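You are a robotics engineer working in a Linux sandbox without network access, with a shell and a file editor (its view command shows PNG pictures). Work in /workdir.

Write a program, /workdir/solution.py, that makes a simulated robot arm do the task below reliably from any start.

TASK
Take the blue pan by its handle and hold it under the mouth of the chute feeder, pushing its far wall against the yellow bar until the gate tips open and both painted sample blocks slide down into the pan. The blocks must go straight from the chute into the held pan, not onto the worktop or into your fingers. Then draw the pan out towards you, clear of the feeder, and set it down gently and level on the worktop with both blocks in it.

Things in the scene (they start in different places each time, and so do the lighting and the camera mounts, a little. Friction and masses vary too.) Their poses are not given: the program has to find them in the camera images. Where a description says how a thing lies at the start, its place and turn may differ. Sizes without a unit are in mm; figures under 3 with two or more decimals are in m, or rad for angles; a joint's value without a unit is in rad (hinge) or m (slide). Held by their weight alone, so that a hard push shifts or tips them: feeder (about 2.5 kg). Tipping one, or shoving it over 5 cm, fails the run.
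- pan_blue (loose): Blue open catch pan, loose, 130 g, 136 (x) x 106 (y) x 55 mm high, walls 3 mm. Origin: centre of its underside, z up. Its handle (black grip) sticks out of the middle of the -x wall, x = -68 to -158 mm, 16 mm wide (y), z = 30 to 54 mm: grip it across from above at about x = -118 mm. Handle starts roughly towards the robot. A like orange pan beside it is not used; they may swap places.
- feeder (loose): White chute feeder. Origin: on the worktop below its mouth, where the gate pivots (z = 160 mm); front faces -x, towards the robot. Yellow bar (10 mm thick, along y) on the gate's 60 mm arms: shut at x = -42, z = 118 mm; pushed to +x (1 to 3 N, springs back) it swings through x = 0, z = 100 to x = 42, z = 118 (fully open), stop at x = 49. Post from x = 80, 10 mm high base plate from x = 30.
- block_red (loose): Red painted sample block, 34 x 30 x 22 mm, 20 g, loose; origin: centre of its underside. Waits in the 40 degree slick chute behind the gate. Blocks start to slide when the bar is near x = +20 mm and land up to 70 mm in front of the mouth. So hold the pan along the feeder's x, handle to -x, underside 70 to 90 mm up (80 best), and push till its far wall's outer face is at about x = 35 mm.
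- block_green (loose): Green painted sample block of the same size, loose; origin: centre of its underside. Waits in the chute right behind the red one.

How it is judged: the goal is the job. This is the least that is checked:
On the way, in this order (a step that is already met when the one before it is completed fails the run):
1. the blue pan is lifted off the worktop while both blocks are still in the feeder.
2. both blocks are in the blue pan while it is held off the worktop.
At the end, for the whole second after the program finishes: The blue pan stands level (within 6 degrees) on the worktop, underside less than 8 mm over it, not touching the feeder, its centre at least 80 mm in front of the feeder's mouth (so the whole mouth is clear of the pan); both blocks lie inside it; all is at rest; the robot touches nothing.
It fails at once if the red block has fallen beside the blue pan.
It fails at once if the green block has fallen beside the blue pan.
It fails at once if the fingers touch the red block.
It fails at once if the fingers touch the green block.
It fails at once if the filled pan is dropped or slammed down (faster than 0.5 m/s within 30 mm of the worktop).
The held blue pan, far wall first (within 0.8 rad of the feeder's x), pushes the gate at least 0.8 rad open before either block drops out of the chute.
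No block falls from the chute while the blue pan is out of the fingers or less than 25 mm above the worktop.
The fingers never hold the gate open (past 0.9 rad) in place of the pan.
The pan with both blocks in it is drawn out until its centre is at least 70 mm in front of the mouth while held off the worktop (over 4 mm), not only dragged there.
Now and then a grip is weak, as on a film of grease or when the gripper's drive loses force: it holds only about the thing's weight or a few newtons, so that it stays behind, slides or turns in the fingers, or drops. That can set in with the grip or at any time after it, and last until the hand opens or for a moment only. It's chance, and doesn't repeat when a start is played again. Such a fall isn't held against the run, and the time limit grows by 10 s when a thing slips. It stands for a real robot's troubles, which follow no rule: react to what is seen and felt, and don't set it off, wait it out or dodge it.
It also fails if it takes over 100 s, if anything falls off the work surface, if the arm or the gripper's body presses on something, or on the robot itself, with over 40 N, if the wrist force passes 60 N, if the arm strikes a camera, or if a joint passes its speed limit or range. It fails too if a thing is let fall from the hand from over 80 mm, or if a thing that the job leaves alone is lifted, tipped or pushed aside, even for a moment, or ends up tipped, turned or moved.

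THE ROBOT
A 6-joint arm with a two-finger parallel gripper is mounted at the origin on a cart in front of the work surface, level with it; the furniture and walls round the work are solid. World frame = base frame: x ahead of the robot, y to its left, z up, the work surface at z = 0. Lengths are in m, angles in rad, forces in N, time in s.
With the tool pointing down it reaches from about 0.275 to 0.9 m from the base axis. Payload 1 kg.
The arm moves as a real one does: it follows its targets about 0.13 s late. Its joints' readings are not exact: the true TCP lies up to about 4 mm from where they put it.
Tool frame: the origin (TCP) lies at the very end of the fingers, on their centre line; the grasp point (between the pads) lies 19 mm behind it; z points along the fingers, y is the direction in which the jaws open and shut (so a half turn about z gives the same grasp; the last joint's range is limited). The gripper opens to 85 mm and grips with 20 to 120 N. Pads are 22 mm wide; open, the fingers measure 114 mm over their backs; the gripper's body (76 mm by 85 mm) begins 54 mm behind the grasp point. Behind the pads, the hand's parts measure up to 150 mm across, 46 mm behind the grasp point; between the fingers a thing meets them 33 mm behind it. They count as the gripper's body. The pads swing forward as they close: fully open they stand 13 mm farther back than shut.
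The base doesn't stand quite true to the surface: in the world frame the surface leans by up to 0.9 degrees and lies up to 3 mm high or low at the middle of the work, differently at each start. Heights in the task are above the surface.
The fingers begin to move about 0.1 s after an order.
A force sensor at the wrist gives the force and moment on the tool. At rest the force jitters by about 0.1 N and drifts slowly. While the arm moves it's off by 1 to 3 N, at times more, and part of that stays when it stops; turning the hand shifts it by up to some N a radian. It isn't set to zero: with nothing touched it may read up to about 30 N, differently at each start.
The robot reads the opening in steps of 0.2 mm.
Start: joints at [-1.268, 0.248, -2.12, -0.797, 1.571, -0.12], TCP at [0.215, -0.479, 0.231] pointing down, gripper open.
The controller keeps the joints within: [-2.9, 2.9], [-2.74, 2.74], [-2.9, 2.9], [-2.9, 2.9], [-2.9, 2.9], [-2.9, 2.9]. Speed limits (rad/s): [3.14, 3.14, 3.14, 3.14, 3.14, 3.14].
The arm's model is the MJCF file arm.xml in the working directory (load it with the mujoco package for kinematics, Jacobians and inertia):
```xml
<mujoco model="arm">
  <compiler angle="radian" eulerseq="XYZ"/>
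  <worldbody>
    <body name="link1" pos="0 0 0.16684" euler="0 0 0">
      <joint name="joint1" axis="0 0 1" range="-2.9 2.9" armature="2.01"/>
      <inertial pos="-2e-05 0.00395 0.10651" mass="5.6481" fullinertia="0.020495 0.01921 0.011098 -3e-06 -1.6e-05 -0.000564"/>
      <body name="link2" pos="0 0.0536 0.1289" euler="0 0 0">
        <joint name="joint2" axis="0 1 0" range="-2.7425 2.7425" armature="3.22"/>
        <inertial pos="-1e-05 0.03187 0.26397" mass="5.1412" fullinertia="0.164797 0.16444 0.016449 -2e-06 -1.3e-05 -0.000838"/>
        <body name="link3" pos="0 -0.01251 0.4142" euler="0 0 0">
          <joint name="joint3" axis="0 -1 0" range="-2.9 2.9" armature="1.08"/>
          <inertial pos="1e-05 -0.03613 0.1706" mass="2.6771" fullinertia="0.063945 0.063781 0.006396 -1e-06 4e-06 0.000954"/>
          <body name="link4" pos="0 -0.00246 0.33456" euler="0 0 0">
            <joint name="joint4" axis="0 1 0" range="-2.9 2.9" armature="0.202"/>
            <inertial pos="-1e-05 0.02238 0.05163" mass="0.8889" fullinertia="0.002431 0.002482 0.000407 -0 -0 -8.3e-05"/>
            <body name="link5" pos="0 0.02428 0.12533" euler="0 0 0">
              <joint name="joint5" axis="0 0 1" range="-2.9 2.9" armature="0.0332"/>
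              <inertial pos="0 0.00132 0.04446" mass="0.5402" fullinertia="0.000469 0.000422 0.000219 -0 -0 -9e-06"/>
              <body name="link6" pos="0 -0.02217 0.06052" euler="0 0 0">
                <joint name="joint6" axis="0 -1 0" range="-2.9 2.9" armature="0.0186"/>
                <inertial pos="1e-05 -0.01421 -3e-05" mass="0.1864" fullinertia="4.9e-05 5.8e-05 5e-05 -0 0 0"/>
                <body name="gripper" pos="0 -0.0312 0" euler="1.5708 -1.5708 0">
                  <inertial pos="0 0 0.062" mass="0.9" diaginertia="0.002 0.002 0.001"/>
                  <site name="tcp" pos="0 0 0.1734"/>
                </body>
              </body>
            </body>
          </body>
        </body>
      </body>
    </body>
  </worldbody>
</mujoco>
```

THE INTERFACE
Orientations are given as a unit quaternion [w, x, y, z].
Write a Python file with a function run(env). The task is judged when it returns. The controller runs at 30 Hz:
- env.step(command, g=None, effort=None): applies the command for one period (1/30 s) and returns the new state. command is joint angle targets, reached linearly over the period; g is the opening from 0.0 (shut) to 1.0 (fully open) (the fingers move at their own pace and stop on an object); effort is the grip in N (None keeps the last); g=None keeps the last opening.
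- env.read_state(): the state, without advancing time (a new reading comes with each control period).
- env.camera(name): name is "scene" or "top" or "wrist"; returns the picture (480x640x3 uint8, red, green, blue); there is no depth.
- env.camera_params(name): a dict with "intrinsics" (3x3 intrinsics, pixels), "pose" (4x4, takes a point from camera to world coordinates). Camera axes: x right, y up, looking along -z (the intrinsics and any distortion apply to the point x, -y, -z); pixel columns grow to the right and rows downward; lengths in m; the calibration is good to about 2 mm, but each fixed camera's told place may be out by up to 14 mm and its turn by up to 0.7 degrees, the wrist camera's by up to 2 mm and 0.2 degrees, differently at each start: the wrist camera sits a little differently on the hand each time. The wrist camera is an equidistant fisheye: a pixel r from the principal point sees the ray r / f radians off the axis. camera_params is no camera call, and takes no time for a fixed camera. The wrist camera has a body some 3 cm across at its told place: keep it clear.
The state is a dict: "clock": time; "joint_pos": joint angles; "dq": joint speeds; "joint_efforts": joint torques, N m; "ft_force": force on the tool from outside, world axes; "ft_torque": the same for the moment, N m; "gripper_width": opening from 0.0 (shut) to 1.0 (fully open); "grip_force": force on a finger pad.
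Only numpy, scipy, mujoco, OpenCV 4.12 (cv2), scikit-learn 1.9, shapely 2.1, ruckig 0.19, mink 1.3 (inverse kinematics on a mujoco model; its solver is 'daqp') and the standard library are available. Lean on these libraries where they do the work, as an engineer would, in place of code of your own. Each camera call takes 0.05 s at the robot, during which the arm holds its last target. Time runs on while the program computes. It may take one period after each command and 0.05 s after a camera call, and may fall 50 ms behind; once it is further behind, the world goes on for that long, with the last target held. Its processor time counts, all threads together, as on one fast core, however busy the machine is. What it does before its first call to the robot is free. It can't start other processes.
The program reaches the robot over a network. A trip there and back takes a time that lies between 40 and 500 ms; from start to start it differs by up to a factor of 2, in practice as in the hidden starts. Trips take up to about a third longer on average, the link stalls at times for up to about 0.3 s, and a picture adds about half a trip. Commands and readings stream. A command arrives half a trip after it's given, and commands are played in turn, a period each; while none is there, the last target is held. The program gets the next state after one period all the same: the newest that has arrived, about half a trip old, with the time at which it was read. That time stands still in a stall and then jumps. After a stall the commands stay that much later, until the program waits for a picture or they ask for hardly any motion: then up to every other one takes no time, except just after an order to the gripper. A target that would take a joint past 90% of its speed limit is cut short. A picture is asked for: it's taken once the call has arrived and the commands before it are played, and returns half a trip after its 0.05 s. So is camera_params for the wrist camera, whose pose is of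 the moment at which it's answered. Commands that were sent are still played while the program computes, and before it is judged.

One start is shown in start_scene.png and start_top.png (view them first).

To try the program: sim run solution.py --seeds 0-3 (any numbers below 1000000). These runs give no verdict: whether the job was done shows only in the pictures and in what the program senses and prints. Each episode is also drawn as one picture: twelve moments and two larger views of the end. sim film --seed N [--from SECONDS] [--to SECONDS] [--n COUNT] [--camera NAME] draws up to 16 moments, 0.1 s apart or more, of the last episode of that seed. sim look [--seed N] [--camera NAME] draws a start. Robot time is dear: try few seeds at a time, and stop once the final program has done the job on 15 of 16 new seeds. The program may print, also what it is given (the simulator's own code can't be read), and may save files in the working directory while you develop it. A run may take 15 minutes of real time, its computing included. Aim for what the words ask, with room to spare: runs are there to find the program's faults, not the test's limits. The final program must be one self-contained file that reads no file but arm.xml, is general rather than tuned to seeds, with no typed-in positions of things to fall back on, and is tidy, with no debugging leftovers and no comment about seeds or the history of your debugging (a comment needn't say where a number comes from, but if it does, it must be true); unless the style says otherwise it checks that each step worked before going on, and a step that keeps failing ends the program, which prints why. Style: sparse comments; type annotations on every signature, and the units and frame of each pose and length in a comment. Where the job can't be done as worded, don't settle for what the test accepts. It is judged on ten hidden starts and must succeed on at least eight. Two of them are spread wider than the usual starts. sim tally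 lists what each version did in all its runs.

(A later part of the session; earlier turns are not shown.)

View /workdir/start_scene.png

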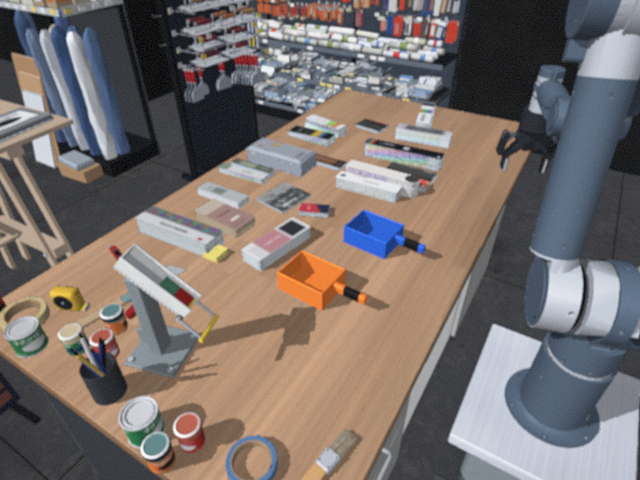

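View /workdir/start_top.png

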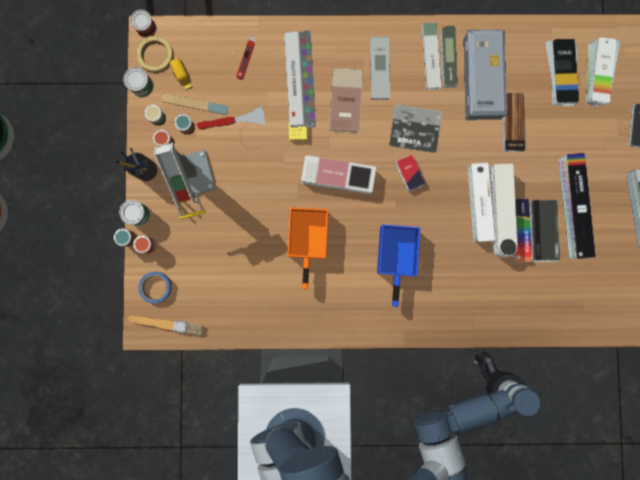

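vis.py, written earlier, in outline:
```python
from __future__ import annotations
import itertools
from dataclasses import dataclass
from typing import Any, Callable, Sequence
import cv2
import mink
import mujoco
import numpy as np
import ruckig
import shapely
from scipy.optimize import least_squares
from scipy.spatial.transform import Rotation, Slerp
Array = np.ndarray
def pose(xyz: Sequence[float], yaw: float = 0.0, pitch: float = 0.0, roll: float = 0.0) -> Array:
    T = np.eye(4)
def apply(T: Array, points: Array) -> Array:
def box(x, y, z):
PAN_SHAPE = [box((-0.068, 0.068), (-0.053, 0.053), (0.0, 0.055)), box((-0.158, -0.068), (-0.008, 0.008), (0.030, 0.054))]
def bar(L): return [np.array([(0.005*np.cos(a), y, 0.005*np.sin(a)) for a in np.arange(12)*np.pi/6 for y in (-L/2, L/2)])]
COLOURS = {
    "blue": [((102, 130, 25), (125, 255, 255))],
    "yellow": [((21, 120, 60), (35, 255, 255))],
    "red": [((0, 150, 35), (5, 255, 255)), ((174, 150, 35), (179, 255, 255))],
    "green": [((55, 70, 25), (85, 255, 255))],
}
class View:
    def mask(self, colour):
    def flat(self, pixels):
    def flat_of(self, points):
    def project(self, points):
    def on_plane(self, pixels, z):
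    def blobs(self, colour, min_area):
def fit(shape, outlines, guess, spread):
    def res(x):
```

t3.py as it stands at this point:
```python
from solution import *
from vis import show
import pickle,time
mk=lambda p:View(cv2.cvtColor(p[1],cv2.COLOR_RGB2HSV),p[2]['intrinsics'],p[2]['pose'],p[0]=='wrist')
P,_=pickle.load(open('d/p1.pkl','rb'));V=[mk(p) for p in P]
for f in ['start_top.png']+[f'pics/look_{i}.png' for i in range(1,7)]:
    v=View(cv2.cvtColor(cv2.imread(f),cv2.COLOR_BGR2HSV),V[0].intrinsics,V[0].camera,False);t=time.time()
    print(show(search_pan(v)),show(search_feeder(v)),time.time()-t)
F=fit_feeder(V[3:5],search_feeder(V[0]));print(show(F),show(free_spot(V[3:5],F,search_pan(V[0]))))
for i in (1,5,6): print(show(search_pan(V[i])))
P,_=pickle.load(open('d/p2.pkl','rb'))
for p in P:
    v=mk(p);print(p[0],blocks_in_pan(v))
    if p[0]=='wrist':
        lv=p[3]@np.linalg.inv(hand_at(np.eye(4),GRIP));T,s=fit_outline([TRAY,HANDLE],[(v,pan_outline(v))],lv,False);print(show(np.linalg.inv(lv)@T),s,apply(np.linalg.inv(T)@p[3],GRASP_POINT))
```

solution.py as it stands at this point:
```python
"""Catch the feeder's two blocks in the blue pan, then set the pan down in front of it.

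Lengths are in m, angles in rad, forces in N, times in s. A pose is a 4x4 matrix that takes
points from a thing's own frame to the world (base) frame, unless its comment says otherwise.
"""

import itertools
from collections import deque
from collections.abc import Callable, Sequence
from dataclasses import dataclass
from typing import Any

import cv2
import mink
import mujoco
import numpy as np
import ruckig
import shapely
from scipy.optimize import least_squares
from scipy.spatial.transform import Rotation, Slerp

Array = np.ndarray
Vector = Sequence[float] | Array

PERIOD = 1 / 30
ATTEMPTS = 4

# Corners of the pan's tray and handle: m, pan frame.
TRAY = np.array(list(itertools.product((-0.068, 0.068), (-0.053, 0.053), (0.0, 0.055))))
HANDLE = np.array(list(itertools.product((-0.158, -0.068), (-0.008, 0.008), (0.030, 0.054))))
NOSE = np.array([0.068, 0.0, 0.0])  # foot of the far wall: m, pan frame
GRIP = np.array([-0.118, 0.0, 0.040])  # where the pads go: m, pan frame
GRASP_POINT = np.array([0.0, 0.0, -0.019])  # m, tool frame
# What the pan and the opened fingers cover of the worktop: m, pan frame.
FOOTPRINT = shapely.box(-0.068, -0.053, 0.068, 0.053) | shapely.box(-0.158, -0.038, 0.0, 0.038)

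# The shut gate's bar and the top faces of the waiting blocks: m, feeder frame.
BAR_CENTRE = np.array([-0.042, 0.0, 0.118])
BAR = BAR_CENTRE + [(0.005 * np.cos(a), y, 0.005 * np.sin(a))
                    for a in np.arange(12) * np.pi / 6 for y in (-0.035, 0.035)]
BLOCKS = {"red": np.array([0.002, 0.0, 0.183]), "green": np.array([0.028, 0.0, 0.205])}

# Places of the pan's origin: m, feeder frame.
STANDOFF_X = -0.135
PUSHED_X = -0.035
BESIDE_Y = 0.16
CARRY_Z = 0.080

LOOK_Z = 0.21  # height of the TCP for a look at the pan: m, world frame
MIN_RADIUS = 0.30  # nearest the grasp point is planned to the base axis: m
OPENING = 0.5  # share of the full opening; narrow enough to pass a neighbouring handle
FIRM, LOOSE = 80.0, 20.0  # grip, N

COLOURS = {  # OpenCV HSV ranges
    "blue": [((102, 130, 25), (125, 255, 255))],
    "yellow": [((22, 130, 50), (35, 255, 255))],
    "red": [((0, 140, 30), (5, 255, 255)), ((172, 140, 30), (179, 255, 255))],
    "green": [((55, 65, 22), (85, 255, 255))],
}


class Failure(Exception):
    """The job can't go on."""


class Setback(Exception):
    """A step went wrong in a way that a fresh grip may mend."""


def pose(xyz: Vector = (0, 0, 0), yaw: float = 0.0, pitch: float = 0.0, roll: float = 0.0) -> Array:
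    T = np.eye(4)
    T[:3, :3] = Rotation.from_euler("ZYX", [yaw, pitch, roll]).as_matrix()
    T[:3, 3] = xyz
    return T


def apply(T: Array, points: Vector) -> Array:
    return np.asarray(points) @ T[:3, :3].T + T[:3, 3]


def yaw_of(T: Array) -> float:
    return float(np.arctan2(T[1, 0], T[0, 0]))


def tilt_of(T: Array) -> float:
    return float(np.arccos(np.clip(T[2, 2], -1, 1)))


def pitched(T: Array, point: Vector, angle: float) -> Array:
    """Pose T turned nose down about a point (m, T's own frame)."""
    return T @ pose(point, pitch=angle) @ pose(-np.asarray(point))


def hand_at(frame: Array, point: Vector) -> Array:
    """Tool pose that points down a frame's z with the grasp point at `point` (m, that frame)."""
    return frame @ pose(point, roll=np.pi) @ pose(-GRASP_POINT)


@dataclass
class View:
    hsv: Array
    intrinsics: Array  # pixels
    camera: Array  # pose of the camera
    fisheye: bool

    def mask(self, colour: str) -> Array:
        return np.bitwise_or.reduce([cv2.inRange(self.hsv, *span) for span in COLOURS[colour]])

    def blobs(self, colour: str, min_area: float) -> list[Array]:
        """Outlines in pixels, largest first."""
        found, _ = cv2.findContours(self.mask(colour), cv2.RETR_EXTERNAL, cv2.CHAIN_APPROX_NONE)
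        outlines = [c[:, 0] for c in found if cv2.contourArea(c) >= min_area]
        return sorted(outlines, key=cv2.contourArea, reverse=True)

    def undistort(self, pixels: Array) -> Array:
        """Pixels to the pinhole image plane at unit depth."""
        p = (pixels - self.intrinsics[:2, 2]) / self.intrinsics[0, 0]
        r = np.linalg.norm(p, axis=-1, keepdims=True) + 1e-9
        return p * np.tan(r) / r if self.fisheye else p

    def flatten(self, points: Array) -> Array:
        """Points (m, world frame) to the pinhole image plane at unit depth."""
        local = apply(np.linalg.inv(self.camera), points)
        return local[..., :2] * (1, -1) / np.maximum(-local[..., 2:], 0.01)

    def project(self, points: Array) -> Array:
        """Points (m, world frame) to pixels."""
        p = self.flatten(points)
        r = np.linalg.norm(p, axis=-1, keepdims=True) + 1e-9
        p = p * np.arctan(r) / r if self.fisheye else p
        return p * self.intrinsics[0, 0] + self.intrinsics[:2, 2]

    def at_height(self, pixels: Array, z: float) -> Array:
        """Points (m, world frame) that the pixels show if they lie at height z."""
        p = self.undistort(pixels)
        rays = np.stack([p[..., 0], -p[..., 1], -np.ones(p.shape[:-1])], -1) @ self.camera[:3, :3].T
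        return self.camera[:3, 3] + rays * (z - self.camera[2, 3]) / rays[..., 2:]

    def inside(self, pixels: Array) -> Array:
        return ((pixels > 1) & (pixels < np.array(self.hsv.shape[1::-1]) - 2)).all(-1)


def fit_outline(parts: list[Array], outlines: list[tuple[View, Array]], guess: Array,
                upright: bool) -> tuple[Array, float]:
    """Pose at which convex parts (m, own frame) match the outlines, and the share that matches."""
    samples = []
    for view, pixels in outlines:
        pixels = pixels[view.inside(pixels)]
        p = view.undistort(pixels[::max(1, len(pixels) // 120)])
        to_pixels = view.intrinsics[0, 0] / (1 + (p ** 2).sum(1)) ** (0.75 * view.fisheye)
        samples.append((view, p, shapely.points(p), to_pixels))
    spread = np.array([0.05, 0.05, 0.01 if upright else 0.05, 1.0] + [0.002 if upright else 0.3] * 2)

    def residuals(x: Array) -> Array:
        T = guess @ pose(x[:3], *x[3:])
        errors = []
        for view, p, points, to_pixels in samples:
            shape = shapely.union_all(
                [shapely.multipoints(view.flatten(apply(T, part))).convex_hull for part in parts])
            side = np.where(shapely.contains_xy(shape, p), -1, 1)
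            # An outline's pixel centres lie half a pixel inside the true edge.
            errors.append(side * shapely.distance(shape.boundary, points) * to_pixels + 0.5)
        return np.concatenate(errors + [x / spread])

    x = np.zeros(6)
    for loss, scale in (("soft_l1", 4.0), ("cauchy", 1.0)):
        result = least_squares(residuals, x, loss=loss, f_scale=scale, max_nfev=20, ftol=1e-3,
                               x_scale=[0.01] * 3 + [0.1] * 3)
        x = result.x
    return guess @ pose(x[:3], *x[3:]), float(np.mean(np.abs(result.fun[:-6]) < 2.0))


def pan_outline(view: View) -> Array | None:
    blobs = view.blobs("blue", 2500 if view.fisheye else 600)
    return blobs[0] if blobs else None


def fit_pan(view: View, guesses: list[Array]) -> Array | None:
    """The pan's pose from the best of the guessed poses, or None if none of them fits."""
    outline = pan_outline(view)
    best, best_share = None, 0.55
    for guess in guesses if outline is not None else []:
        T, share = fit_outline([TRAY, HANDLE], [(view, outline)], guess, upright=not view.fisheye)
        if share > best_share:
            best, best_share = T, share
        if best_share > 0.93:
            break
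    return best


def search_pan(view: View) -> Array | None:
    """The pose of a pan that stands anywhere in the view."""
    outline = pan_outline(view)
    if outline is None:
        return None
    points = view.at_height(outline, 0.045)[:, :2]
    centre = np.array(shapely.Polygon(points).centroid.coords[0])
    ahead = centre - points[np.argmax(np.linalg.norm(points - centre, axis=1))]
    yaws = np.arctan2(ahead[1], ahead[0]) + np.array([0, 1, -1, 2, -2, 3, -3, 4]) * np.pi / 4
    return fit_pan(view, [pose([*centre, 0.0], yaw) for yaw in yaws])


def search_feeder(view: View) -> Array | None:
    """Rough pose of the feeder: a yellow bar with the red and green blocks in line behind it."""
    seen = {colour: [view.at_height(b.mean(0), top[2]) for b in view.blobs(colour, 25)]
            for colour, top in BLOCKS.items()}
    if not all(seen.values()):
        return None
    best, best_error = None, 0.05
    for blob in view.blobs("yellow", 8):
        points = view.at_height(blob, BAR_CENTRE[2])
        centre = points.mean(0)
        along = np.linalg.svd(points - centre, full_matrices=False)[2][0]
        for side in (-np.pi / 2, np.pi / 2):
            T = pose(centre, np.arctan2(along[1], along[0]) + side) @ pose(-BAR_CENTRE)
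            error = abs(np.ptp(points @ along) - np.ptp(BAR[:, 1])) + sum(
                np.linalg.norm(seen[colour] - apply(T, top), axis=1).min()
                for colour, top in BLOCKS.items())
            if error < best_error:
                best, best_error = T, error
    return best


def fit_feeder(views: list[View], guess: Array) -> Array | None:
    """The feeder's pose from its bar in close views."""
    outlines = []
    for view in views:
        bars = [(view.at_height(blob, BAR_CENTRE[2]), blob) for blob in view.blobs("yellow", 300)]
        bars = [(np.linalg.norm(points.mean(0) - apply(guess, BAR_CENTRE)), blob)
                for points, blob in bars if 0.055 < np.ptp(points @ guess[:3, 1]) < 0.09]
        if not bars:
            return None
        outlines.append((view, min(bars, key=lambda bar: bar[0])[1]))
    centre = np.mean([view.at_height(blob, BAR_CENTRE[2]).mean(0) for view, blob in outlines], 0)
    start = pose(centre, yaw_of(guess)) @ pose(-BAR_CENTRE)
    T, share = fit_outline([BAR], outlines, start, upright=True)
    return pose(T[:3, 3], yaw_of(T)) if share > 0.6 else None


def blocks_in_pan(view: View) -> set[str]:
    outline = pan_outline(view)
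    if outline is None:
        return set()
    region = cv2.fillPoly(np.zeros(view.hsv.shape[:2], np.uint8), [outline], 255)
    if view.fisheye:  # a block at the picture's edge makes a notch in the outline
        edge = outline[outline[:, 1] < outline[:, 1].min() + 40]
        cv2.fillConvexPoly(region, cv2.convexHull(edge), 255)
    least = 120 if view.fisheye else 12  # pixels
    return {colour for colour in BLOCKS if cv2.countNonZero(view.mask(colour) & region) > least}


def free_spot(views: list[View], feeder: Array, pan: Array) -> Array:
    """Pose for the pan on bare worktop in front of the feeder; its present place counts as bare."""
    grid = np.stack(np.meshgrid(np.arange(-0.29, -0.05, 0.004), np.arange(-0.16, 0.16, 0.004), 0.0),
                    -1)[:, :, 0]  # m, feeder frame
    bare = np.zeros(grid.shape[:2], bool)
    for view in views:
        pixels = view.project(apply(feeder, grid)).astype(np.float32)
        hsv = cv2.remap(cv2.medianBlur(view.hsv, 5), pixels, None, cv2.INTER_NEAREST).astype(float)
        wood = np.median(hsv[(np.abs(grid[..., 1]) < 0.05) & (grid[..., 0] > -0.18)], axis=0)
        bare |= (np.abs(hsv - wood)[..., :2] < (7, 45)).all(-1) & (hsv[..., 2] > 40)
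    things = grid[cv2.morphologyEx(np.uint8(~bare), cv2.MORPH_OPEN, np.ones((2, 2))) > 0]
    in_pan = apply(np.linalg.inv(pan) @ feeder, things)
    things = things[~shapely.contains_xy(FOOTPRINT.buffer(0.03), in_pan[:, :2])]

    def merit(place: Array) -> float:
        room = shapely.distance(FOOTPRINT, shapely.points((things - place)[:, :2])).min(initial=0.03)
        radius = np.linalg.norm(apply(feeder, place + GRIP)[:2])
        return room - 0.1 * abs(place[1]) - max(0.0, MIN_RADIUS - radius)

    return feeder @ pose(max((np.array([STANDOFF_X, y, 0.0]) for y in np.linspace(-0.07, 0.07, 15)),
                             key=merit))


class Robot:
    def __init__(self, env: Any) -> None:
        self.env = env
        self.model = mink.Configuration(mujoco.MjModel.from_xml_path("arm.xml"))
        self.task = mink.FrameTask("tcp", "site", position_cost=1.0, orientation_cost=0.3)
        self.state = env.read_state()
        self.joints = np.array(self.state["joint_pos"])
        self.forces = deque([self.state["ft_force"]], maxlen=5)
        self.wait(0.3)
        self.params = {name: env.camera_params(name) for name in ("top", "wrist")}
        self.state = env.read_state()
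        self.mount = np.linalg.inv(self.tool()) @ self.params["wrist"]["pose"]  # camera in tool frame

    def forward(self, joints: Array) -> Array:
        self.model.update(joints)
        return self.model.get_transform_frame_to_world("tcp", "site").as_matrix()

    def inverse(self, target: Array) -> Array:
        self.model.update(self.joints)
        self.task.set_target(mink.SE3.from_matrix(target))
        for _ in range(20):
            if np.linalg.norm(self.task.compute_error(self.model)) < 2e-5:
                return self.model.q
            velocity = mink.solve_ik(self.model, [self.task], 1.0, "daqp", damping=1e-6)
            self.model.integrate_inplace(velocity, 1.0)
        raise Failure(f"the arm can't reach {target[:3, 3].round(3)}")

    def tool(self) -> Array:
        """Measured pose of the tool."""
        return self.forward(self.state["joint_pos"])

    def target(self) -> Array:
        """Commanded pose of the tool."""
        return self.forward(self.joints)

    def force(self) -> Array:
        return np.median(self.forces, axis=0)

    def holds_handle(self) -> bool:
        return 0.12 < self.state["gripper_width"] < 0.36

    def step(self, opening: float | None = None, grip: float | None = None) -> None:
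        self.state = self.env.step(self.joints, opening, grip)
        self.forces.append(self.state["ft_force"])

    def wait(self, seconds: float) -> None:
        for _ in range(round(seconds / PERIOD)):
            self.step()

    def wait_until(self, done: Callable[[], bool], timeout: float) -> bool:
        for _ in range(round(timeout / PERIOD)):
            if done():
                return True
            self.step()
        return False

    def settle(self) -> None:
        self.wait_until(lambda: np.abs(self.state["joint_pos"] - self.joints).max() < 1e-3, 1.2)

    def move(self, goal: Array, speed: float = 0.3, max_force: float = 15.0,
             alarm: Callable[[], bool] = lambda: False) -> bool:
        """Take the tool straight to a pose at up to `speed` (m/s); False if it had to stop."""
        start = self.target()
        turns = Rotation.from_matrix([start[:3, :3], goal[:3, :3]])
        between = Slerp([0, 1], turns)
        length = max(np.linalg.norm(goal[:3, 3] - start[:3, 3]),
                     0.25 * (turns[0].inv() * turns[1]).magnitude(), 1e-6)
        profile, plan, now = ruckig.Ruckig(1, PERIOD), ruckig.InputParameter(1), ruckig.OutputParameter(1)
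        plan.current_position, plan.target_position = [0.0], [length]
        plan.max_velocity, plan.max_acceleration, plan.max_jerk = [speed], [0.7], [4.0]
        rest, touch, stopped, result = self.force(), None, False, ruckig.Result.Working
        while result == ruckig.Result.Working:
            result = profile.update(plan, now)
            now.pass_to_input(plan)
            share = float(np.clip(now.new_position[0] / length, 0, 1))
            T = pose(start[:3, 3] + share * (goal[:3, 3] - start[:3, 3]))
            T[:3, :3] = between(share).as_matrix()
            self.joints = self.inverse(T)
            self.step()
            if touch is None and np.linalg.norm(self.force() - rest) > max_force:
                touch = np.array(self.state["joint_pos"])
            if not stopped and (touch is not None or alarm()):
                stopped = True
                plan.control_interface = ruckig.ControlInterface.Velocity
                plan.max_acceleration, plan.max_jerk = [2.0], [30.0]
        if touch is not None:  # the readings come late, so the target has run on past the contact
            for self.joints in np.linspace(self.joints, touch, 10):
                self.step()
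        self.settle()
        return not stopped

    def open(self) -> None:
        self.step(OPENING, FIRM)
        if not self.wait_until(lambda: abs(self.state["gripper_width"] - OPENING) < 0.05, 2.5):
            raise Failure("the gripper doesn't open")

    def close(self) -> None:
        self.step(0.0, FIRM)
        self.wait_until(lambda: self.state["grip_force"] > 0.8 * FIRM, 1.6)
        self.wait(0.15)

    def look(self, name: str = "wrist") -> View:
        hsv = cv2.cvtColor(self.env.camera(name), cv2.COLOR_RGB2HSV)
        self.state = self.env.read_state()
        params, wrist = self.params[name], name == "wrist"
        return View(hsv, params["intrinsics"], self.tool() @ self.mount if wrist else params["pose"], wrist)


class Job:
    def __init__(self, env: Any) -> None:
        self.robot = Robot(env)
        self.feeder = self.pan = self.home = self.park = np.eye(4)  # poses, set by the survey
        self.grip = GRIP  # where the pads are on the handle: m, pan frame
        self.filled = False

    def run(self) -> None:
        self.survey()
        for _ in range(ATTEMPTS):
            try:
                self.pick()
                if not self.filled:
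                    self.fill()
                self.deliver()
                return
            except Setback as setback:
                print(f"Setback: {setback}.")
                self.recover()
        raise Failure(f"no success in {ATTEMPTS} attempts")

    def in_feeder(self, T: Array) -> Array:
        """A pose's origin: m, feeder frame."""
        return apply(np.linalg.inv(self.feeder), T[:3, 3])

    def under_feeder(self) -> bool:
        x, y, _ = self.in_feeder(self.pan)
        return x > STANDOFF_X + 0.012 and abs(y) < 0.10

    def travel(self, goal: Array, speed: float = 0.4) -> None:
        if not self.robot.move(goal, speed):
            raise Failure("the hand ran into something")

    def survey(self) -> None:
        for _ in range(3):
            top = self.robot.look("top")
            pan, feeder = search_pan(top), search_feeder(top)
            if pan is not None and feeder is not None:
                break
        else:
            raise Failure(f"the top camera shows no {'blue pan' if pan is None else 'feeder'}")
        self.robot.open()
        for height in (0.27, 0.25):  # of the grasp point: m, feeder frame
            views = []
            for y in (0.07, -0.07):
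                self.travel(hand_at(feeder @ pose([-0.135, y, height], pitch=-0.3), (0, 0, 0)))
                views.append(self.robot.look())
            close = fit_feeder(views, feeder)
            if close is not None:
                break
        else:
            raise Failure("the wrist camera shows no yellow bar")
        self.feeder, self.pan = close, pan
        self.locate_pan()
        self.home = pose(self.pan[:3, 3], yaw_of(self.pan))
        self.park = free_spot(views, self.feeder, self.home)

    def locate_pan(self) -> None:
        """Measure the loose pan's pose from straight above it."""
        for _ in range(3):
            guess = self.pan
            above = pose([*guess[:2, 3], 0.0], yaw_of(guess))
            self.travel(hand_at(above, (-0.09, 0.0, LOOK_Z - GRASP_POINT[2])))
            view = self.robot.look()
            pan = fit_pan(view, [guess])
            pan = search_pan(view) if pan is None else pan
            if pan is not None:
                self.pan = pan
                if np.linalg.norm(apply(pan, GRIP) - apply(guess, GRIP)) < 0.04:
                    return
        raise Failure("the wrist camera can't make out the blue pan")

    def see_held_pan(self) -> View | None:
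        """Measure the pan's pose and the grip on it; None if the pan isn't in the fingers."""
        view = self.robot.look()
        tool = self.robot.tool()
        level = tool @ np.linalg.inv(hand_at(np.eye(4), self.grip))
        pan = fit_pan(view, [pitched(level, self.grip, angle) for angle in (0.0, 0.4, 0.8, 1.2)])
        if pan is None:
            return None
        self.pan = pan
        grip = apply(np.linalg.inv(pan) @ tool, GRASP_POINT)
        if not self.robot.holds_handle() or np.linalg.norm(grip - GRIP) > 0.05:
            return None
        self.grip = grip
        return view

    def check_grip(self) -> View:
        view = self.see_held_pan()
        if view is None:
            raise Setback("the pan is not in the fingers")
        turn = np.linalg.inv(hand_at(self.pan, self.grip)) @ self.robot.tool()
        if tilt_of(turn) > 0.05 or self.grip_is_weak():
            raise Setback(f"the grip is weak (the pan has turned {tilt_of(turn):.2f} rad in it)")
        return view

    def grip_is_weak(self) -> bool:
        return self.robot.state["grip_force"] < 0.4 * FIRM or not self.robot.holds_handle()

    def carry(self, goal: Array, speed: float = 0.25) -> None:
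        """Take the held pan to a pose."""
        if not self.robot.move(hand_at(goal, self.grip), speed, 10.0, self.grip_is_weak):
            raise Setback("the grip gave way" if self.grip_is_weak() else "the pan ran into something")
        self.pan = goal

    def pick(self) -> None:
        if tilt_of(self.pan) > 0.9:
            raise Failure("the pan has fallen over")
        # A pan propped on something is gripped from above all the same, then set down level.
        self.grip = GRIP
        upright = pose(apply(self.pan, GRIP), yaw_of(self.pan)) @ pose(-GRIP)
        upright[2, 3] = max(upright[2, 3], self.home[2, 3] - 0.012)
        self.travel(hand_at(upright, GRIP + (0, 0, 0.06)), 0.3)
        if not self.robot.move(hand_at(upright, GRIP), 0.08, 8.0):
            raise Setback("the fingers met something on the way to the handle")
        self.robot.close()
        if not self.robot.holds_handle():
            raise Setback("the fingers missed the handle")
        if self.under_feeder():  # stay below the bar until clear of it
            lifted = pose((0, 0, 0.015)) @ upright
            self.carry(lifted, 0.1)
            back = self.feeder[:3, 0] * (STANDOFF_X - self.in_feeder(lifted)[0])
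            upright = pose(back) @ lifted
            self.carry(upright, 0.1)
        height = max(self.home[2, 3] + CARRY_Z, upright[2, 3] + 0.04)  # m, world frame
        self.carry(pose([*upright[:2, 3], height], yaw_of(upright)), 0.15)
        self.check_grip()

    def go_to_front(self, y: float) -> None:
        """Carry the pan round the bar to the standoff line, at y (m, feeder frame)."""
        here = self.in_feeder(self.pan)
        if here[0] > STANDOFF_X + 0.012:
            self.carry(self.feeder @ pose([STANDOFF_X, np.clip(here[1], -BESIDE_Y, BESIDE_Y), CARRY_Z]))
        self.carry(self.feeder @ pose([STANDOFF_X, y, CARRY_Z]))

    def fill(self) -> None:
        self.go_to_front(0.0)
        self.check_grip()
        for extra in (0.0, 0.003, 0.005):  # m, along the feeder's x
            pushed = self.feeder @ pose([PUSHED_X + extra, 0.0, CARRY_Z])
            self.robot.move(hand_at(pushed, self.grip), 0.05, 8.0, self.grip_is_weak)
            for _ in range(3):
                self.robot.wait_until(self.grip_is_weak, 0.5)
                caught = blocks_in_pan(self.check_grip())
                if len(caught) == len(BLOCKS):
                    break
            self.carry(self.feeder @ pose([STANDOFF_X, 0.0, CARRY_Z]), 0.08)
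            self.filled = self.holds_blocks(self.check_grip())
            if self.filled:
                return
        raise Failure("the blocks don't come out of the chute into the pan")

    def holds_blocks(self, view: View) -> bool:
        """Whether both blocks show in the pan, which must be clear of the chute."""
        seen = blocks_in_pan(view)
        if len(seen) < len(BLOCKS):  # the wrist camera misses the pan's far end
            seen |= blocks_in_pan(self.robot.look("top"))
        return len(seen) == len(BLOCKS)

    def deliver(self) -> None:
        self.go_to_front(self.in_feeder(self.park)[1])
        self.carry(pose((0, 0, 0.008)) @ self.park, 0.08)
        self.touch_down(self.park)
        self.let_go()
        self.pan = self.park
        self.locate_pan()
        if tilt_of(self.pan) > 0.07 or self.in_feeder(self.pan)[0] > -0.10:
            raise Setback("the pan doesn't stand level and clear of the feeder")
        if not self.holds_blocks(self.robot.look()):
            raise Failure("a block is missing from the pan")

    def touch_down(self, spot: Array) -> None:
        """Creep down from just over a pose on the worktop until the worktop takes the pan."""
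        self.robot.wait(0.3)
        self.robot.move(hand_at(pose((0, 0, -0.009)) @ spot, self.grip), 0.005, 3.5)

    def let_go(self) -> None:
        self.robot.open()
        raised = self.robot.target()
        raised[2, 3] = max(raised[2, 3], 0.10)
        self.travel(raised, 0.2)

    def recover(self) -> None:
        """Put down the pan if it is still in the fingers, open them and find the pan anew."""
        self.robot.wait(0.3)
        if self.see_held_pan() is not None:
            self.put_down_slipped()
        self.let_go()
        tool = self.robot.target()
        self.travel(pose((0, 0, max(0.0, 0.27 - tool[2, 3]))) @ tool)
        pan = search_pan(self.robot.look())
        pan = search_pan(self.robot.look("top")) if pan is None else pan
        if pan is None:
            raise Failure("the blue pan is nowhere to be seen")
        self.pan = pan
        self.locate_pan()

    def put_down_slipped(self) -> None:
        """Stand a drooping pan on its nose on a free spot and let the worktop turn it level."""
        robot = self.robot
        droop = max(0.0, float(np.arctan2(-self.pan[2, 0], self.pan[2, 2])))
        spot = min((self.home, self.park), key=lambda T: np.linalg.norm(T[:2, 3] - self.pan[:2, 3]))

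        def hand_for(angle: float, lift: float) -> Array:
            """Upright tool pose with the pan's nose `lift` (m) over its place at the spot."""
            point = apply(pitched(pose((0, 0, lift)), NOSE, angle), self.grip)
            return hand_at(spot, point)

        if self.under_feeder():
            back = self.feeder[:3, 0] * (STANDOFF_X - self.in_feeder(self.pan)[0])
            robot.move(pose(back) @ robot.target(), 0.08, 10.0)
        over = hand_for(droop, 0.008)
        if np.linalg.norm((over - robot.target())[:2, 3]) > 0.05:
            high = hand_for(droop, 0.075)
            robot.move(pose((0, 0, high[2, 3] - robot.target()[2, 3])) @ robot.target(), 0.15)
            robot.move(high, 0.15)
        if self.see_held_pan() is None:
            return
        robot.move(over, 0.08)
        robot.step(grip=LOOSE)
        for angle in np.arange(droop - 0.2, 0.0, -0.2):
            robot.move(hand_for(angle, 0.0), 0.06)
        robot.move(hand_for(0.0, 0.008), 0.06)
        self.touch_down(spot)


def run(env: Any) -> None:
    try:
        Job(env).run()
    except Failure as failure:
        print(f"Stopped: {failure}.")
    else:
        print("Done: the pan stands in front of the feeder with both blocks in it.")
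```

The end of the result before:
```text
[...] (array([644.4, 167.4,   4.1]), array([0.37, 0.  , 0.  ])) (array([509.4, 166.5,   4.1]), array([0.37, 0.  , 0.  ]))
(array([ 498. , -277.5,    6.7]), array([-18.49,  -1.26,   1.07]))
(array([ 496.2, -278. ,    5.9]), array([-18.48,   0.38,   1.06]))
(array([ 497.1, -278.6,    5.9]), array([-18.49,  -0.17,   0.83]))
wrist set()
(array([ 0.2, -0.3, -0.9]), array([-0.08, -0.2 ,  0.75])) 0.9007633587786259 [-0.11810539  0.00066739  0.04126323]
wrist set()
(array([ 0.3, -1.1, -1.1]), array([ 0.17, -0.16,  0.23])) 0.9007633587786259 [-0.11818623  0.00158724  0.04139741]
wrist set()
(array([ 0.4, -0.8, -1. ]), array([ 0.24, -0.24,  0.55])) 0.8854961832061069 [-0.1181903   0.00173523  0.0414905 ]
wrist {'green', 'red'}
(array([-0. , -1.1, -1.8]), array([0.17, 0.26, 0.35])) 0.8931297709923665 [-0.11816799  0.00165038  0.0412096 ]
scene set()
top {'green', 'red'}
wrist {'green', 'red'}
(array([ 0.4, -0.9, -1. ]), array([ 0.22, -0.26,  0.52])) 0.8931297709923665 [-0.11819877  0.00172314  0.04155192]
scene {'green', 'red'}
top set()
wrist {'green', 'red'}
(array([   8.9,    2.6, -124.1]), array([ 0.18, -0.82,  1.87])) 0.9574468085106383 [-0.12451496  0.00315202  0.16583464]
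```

```bash
cd /workdir; python - <<'E'
s=open('solution.py').read()
def rep(a,b):
    global s
    assert s.count(a)==1,a
    s=s.replace(a,b)
rep('''    region = cv2.fillPoly(np.zeros(view.hsv.shape[:2], np.uint8), [outline], 255)
    if view.fisheye:  # a block at the picture's edge makes a notch in the outline
        edge = outline[outline[:, 1] < outline[:, 1].min() + 40]
        cv2.fillConvexPoly(region, cv2.convexHull(edge), 255)
''','''    region = cv2.fillConvexPoly(np.zeros(view.hsv.shape[:2], np.uint8), cv2.convexHull(outline), 255)
''')
rep("upright: bool) -> tuple","spread: Vector) -> tuple")
rep("    spread = np.array([0.05, 0.05, 0.01 if upright else 0.05, 1.0] + [0.002 if upright else 0.3] * 2)\n","")
rep("guess, upright=not view.fisheye)","guess,\n                               FREE if view.fisheye else FLAT)")
rep("start, upright=True)","start, UPRIGHT)")
rep("best_share > 0.93","best_share > 0.85")
rep("COLOURS = {",'''# How far a fit may stray from its guess: x, y, z (m), yaw, pitch, roll (rad), the thing's frame.
FREE = (0.05, 0.05, 0.05, 1.0, 0.3, 0.3)
UPRIGHT = (0.05, 0.05, 0.01, 1.0, 0.002, 0.002)
FLAT = (0.05, 0.05, 0.001, 1.0, 0.002, 0.002)

COLOURS = {''')
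open('solution.py','w').write(s)
E
cat > harness.py <<'E'
import sys; sys.path.insert(0,'/workdir')
import pickle, glob, numpy as np, importlib
import solution as S
from vis import show
class Env:
    def __init__(s,env): s.e=env; s.log=[]; s.pics=[]; s.hook=None
    def step(s,q,g=None,e=None):
        if s.hook: g,e=s.hook(g,e)
        st=s.e.step(q,g,e); s.log.append((np.array(q),st)); return st
    def read_state(s): return s.e.read_state()
    def camera(s,n): return s.e.camera(n)
    def camera_params(s,n): return s.e.camera_params(n)
def run(env, setup=None):
    e=Env(env); views=[]
    class R(S.Robot):
        def look(r,name='wrist'):
            v=super().look(name); views.append((r.state['clock'],v.__dict__)); return v
    class J(S.Job): pass
    def wrap(n):
        def f(j,*a,**k):
            try: return getattr(S.Job,n)(j,*a,**k)
            finally:
                extra=''
                if n=='survey': extra=f'F {show(j.feeder)} park {j.in_feeder(j.park).round(3)}'
                if n=='see_held_pan': extra=f'grip {(j.grip*1000).round(1)} gf {j.robot.state["grip_force"]:.0f}'
                if n=='touch_down': extra=f'dz {1000*(j.robot.tool()-S.hand_at(a[0],j.grip))[2,3]:.1f}'
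                p=show(j.pan);print(f'{j.robot.state["clock"]:.1f} {n} {p[0]} {p[1]} {extra}')
        setattr(J,n,f)
    np.set_printoptions(suppress=True)
    for n in ['survey','locate_pan','see_held_pan','touch_down','put_down_slipped','fill']: wrap(n)
    oR,oJ=S.Robot,S.Job
    try:
        S.Robot=R; j=J(e); S.Robot=oR
        if setup: setup(e,j)
        j.run(); print('DONE')
    except S.Failure as f: print('FAIL',f)
    finally:
        n=len(glob.glob('/workdir/d/r*.pkl')); pickle.dump((views,e.log),open(f'/workdir/d/r{n}.pkl','wb')); print('log',n)
E
python t3.py | grep -v array; sim run harness.py --seeds 1-4
```

```text
wrist set()
seed 1: ran (80.53 s, 1.2 s of it while the program computed)
  peaks (forces smoothed over 0.04 s; joint_speed as a share of its limit): {'wrist_N': 2.51, 'joint_speed': 0.41}
  printed:
    12.3 locate_pan [ 596.  -138.1    4.5] [11.76 -0.02 -0.52] 
    12.3 survey [ 596.  -138.1    4.5] [11.76 -0.02 -0.52] F (array([676. , 143.4,  -2.1]), array([16.56,  0.  ,  0.  ])) park [-0.135 -0.06   0.   ]
    19.7 see_held_pan [ 595.6 -137.4   83.2] [11.63  0.37  0.89] grip [-118.1   -0.2   40.5] gf 79
    23.2 see_held_pan [546.6 104.9  77.9] [16.56  0.    0.  ] grip [-118.1   -0.2   40.5] gf 79
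    23.2 fill [546.6 104.9  77.9] [16.56  0.    0.  ] 
    Setback: the pan is not in the fingers.
    24.4 see_held_pan [546.6 104.9  77.9] [16.56  0.    0.  ] grip [-118.1   -0.2   40.5] gf 79
    32.4 locate_pan [537.2  98.    4.7] [7.83 0.28 0.65] 
    39.8 see_held_pan [537.5  97.6  84.5] [7.83 0.   0.  ] grip [-118.    0.   40.] gf 80
    Setback: the pan is not in the fingers.
    41.0 see_held_pan [537.5  97.6  84.5] [7.83 0.   0.  ] grip [-118.    0.   40.] gf 80
    47.8 locate_pan [530.1  95.    3.9] [-0.93  0.14  0.68] 
    55.3 see_held_pan [530.2  94.5  84.5] [-0.93  0.    0.  ] grip [-118.    0.   40.] gf 79
    Setback: the pan is not in the fingers.
    56.6 see_held_pan [530.2  94.5  84.5] [-0.93  0.    0.  ] grip [-118.    0.   40.] gf 79
    63.4 locate_pan [523.6  93.9   4.5] [-10.79  -0.03   0.32] 
    70.8 see_held_pan [523.6  93.7  84.5] [-10.79   0.     0.  ] grip [-118.    0.   40.] gf 79
    Setback: the pan is not in the fingers.
    72.1 see_held_pan [523.6  93.7  84.5] [-10.79   0.     0.  ] grip [-118.    0.   40.] gf 79
    78.8 locate_pan [515.3  93.8   4.5] [-20.55   0.03   0.17] 
    FAIL no success in 4 attempts
    log 2
seed 2: ran (44.2 s)
  peaks (forces smoothed over 0.04 s; joint_speed as a share of its limit): {'wrist_N': 12.88, 'joint_speed': 0.35}
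  printed:
    11.3 locate_pan [ 559.8 -253.9    2.9] [ 6.88 -1.07  0.09] 
    11.3 survey [ 559.8 -253.9    2.9] [ 6.88 -1.07  0.09] F (array([648.3, 177.1,   1.7]), array([1.66, 0.  , 0.  ])) park [-0.135 -0.07   0.   ]
    17.9 see_held_pan [ 559.1 -254.8   83.2] [ 6.89 -0.45  0.87] grip [-117.6    1.3   40.6] gf 79
    23.4 see_held_pan [513.6 173.4  82.5] [ 1.81 -0.5  -0.  ] grip [-117.5    1.3   40.8] gf 79
    27.3 see_held_pan [613.6 176.1  82. ] [ 1.67 -0.42 -0.03] grip [-117.6    1.2   41.2] gf 79
    30.1 see_held_pan [513.8 173.5  83.2] [ 1.68 -0.65  0.57] grip [-117.5    1.3   41. ] gf 79
    30.1 fill [513.8 173.5  83.2] [ 1.68 -0.65  0.57] 
    37.3 touch_down [515.4 103.2   9.7] [1.66 0.   0.  ] dz 1.4
    42.1 locate_pan [516.5 103.9   6.1] [ 1.71 -0.57  0.68] 
    DONE
    log 0
seed 3: ran (47.65 s)
  peaks (forces smoothed over 0.04 s; joint_speed as a share of its limit): {'wrist_N': 17.19, 'joint_speed': 0.41}
  printed:
    12.4 locate_pan [520.8   7.7   2.8] [ 3.55 -2.51  0.95] 
    12.4 survey [520.8   7.7   2.8] [ 3.55 -2.51  0.95] F (array([566. , 251.4,  -1. ]), array([9.79, 0.  , 0.  ])) park [-0.135  0.06   0.   ]
    19.9 see_held_pan [520.    6.3  86.1] [ 3.56 -1.05  0.74] grip [-118.     1.1   38.8] gf 78
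    24.4 see_held_pan [433.4 229.1  81.1] [ 9.85 -0.92  0.73] grip [-118.     1.2   38.6] gf 78
    28.7 see_held_pan [531.7 245.8  80. ] [ 9.81 -0.56  0.41] grip [-117.9    1.1   38.6] gf 79
    31.7 see_held_pan [433.8 229.2  81.4] [ 9.77 -1.04  0.81] grip [-118.     1.1   38.7] gf 79
    31.7 fill [433.8 229.2  81.4] [ 9.77 -1.04  0.81] 
    39.8 touch_down [422.7 287.6   7. ] [9.79 0.   0.  ] dz -0.5
    45.3 locate_pan [423.9 289.5   2.1] [ 9.82 -1.72  0.72] 
    DONE
    log 1
seed 4: ran (82.06 s, 0.43 s of it while the program computed)
  peaks (forces smoothed over 0.04 s; joint_speed as a share of its limit): {'wrist_N': 15.72, 'joint_speed': 0.39}
  printed:
    12.1 locate_pan [ 513.9 -318.1    7.4] [11.74 -0.05  0.06] 
    12.1 survey [ 513.9 -318.1    7.4] [11.74 -0.05  0.06] F (array([642. , 204.3,  -0.8]), array([1.42, 0.  , 0.  ])) park [-0.135 -0.07   0.   ]
    18.8 see_held_pan [ 513.9 -318.1   87.4] [11.74  0.    0.  ] grip [-118.    0.   40.] gf 78
    Setback: the pan is not in the fingers.
    19.9 see_held_pan [ 513.4 -318.7   86.1] [11.79  0.29  0.86] grip [-117.7    1.1   40.6] gf 78
    20.6 see_held_pan [ 513.4 -318.7   86.1] [11.79  0.29  0.85] grip [-117.7    1.1   40.6] gf 78
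    27.7 touch_down [ 513.4 -318.7   86.1] [11.79  0.29  0.85] dz -0.7
    27.7 put_down_slipped [ 513.4 -318.7   86.1] [11.79  0.29  0.85] 
    34.8 locate_pan [ 514.6 -317.4    7.4] [11.91  0.15 -0.02] 
    41.7 see_held_pan [ 514.2 -318.2   85.6] [12.07  0.25  0.12] grip [-117.6    1.1   41.2] gf 78
    45.9 see_held_pan [507.  201.   79.2] [1.42 0.   0.  ] grip [-117.6    1.1   41.2] gf 78
    45.9 fill [507.  201.   79.2] [1.42 0.   0.  ] 
    Setback: the pan is not in the fingers.
    47.0 see_held_pan [507.  201.   79.2] [1.42 0.   0.  ] grip [-117.6    1.1   41.2] gf 78
    52.9 locate_pan [516.3 181.7   5.2] [18.33  0.49  0.41] 
    59.7 see_held_pan [516.7 181.2  85.1] [18.41  0.44  1.  ] grip [-118.2    1.2   41.3] gf 79
    62.1 see_held_pan [506.6 201.6  78.2] [1.49 0.38 0.37] grip [-118.2    1.    41.5] gf 79
    66.0 see_held_pan [606.7 203.8  77.8] [1.53 0.47 0.5 ] grip [-118.3    1.2   41.8] gf 79
    68.8 see_held_pan [506.7 201.5  78.7] [1.54 0.42 0.28] grip [-118.2    1.1   41.4] gf 79
    68.8 fill [506.7 201.5  78.7] [1.54 0.42 0.28] 
    75.0 touch_down [508.7 131.    7.2] [1.42 0.   0.  ] dz 5.6
    79.8 locate_pan [508.9 132.2   5.3] [1.53 0.31 0.23] 
    DONE
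    log 3
seed 1 drawn, picture: /workdir/pics/film_7_1.png
seed 2 drawn, picture: /workdir/pics/film_7_2.png
seed 3 drawn, picture: /workdir/pics/film_7_3.png
seed 4 drawn, picture: /workdir/pics/film_7_4.png
4 run
/workdir/solution.py:167: RuntimeWarning: invalid value encountered in divide
  return np.concatenate(errors + [x / spread])
/workdir/solution.py:167: RuntimeWarning: divide by zero encountered in divide
  return np.concatenate(errors + [x / spread])
Traceback (most recent call last):
  File "/workdir/t3.py", line 15, in <module>
    lv=p[3]@np.linalg.inv(hand_at(np.eye(4),GRIP));T,s=fit_outline([TRAY,HANDLE],[(v,pan_outline(v))],lv,False);print(show(np.linalg.inv(lv)@T),s,apply(np.linalg.inv(T)@p[3],GRASP_POINT))
                                                       ~~~~~~~~~~~^^^^^^^^^^^^^^^^^^^^^^^^^^^^^^^^^^^^^^^^^^^^^
  File "/workdir/solution.py", line 171, in fit_outline
    result = least_squares(residuals, x, loss=loss, f_scale=scale, max_nfev=20, ftol=1e-3,
ValueError: Residuals are not finite in the initial point.
```

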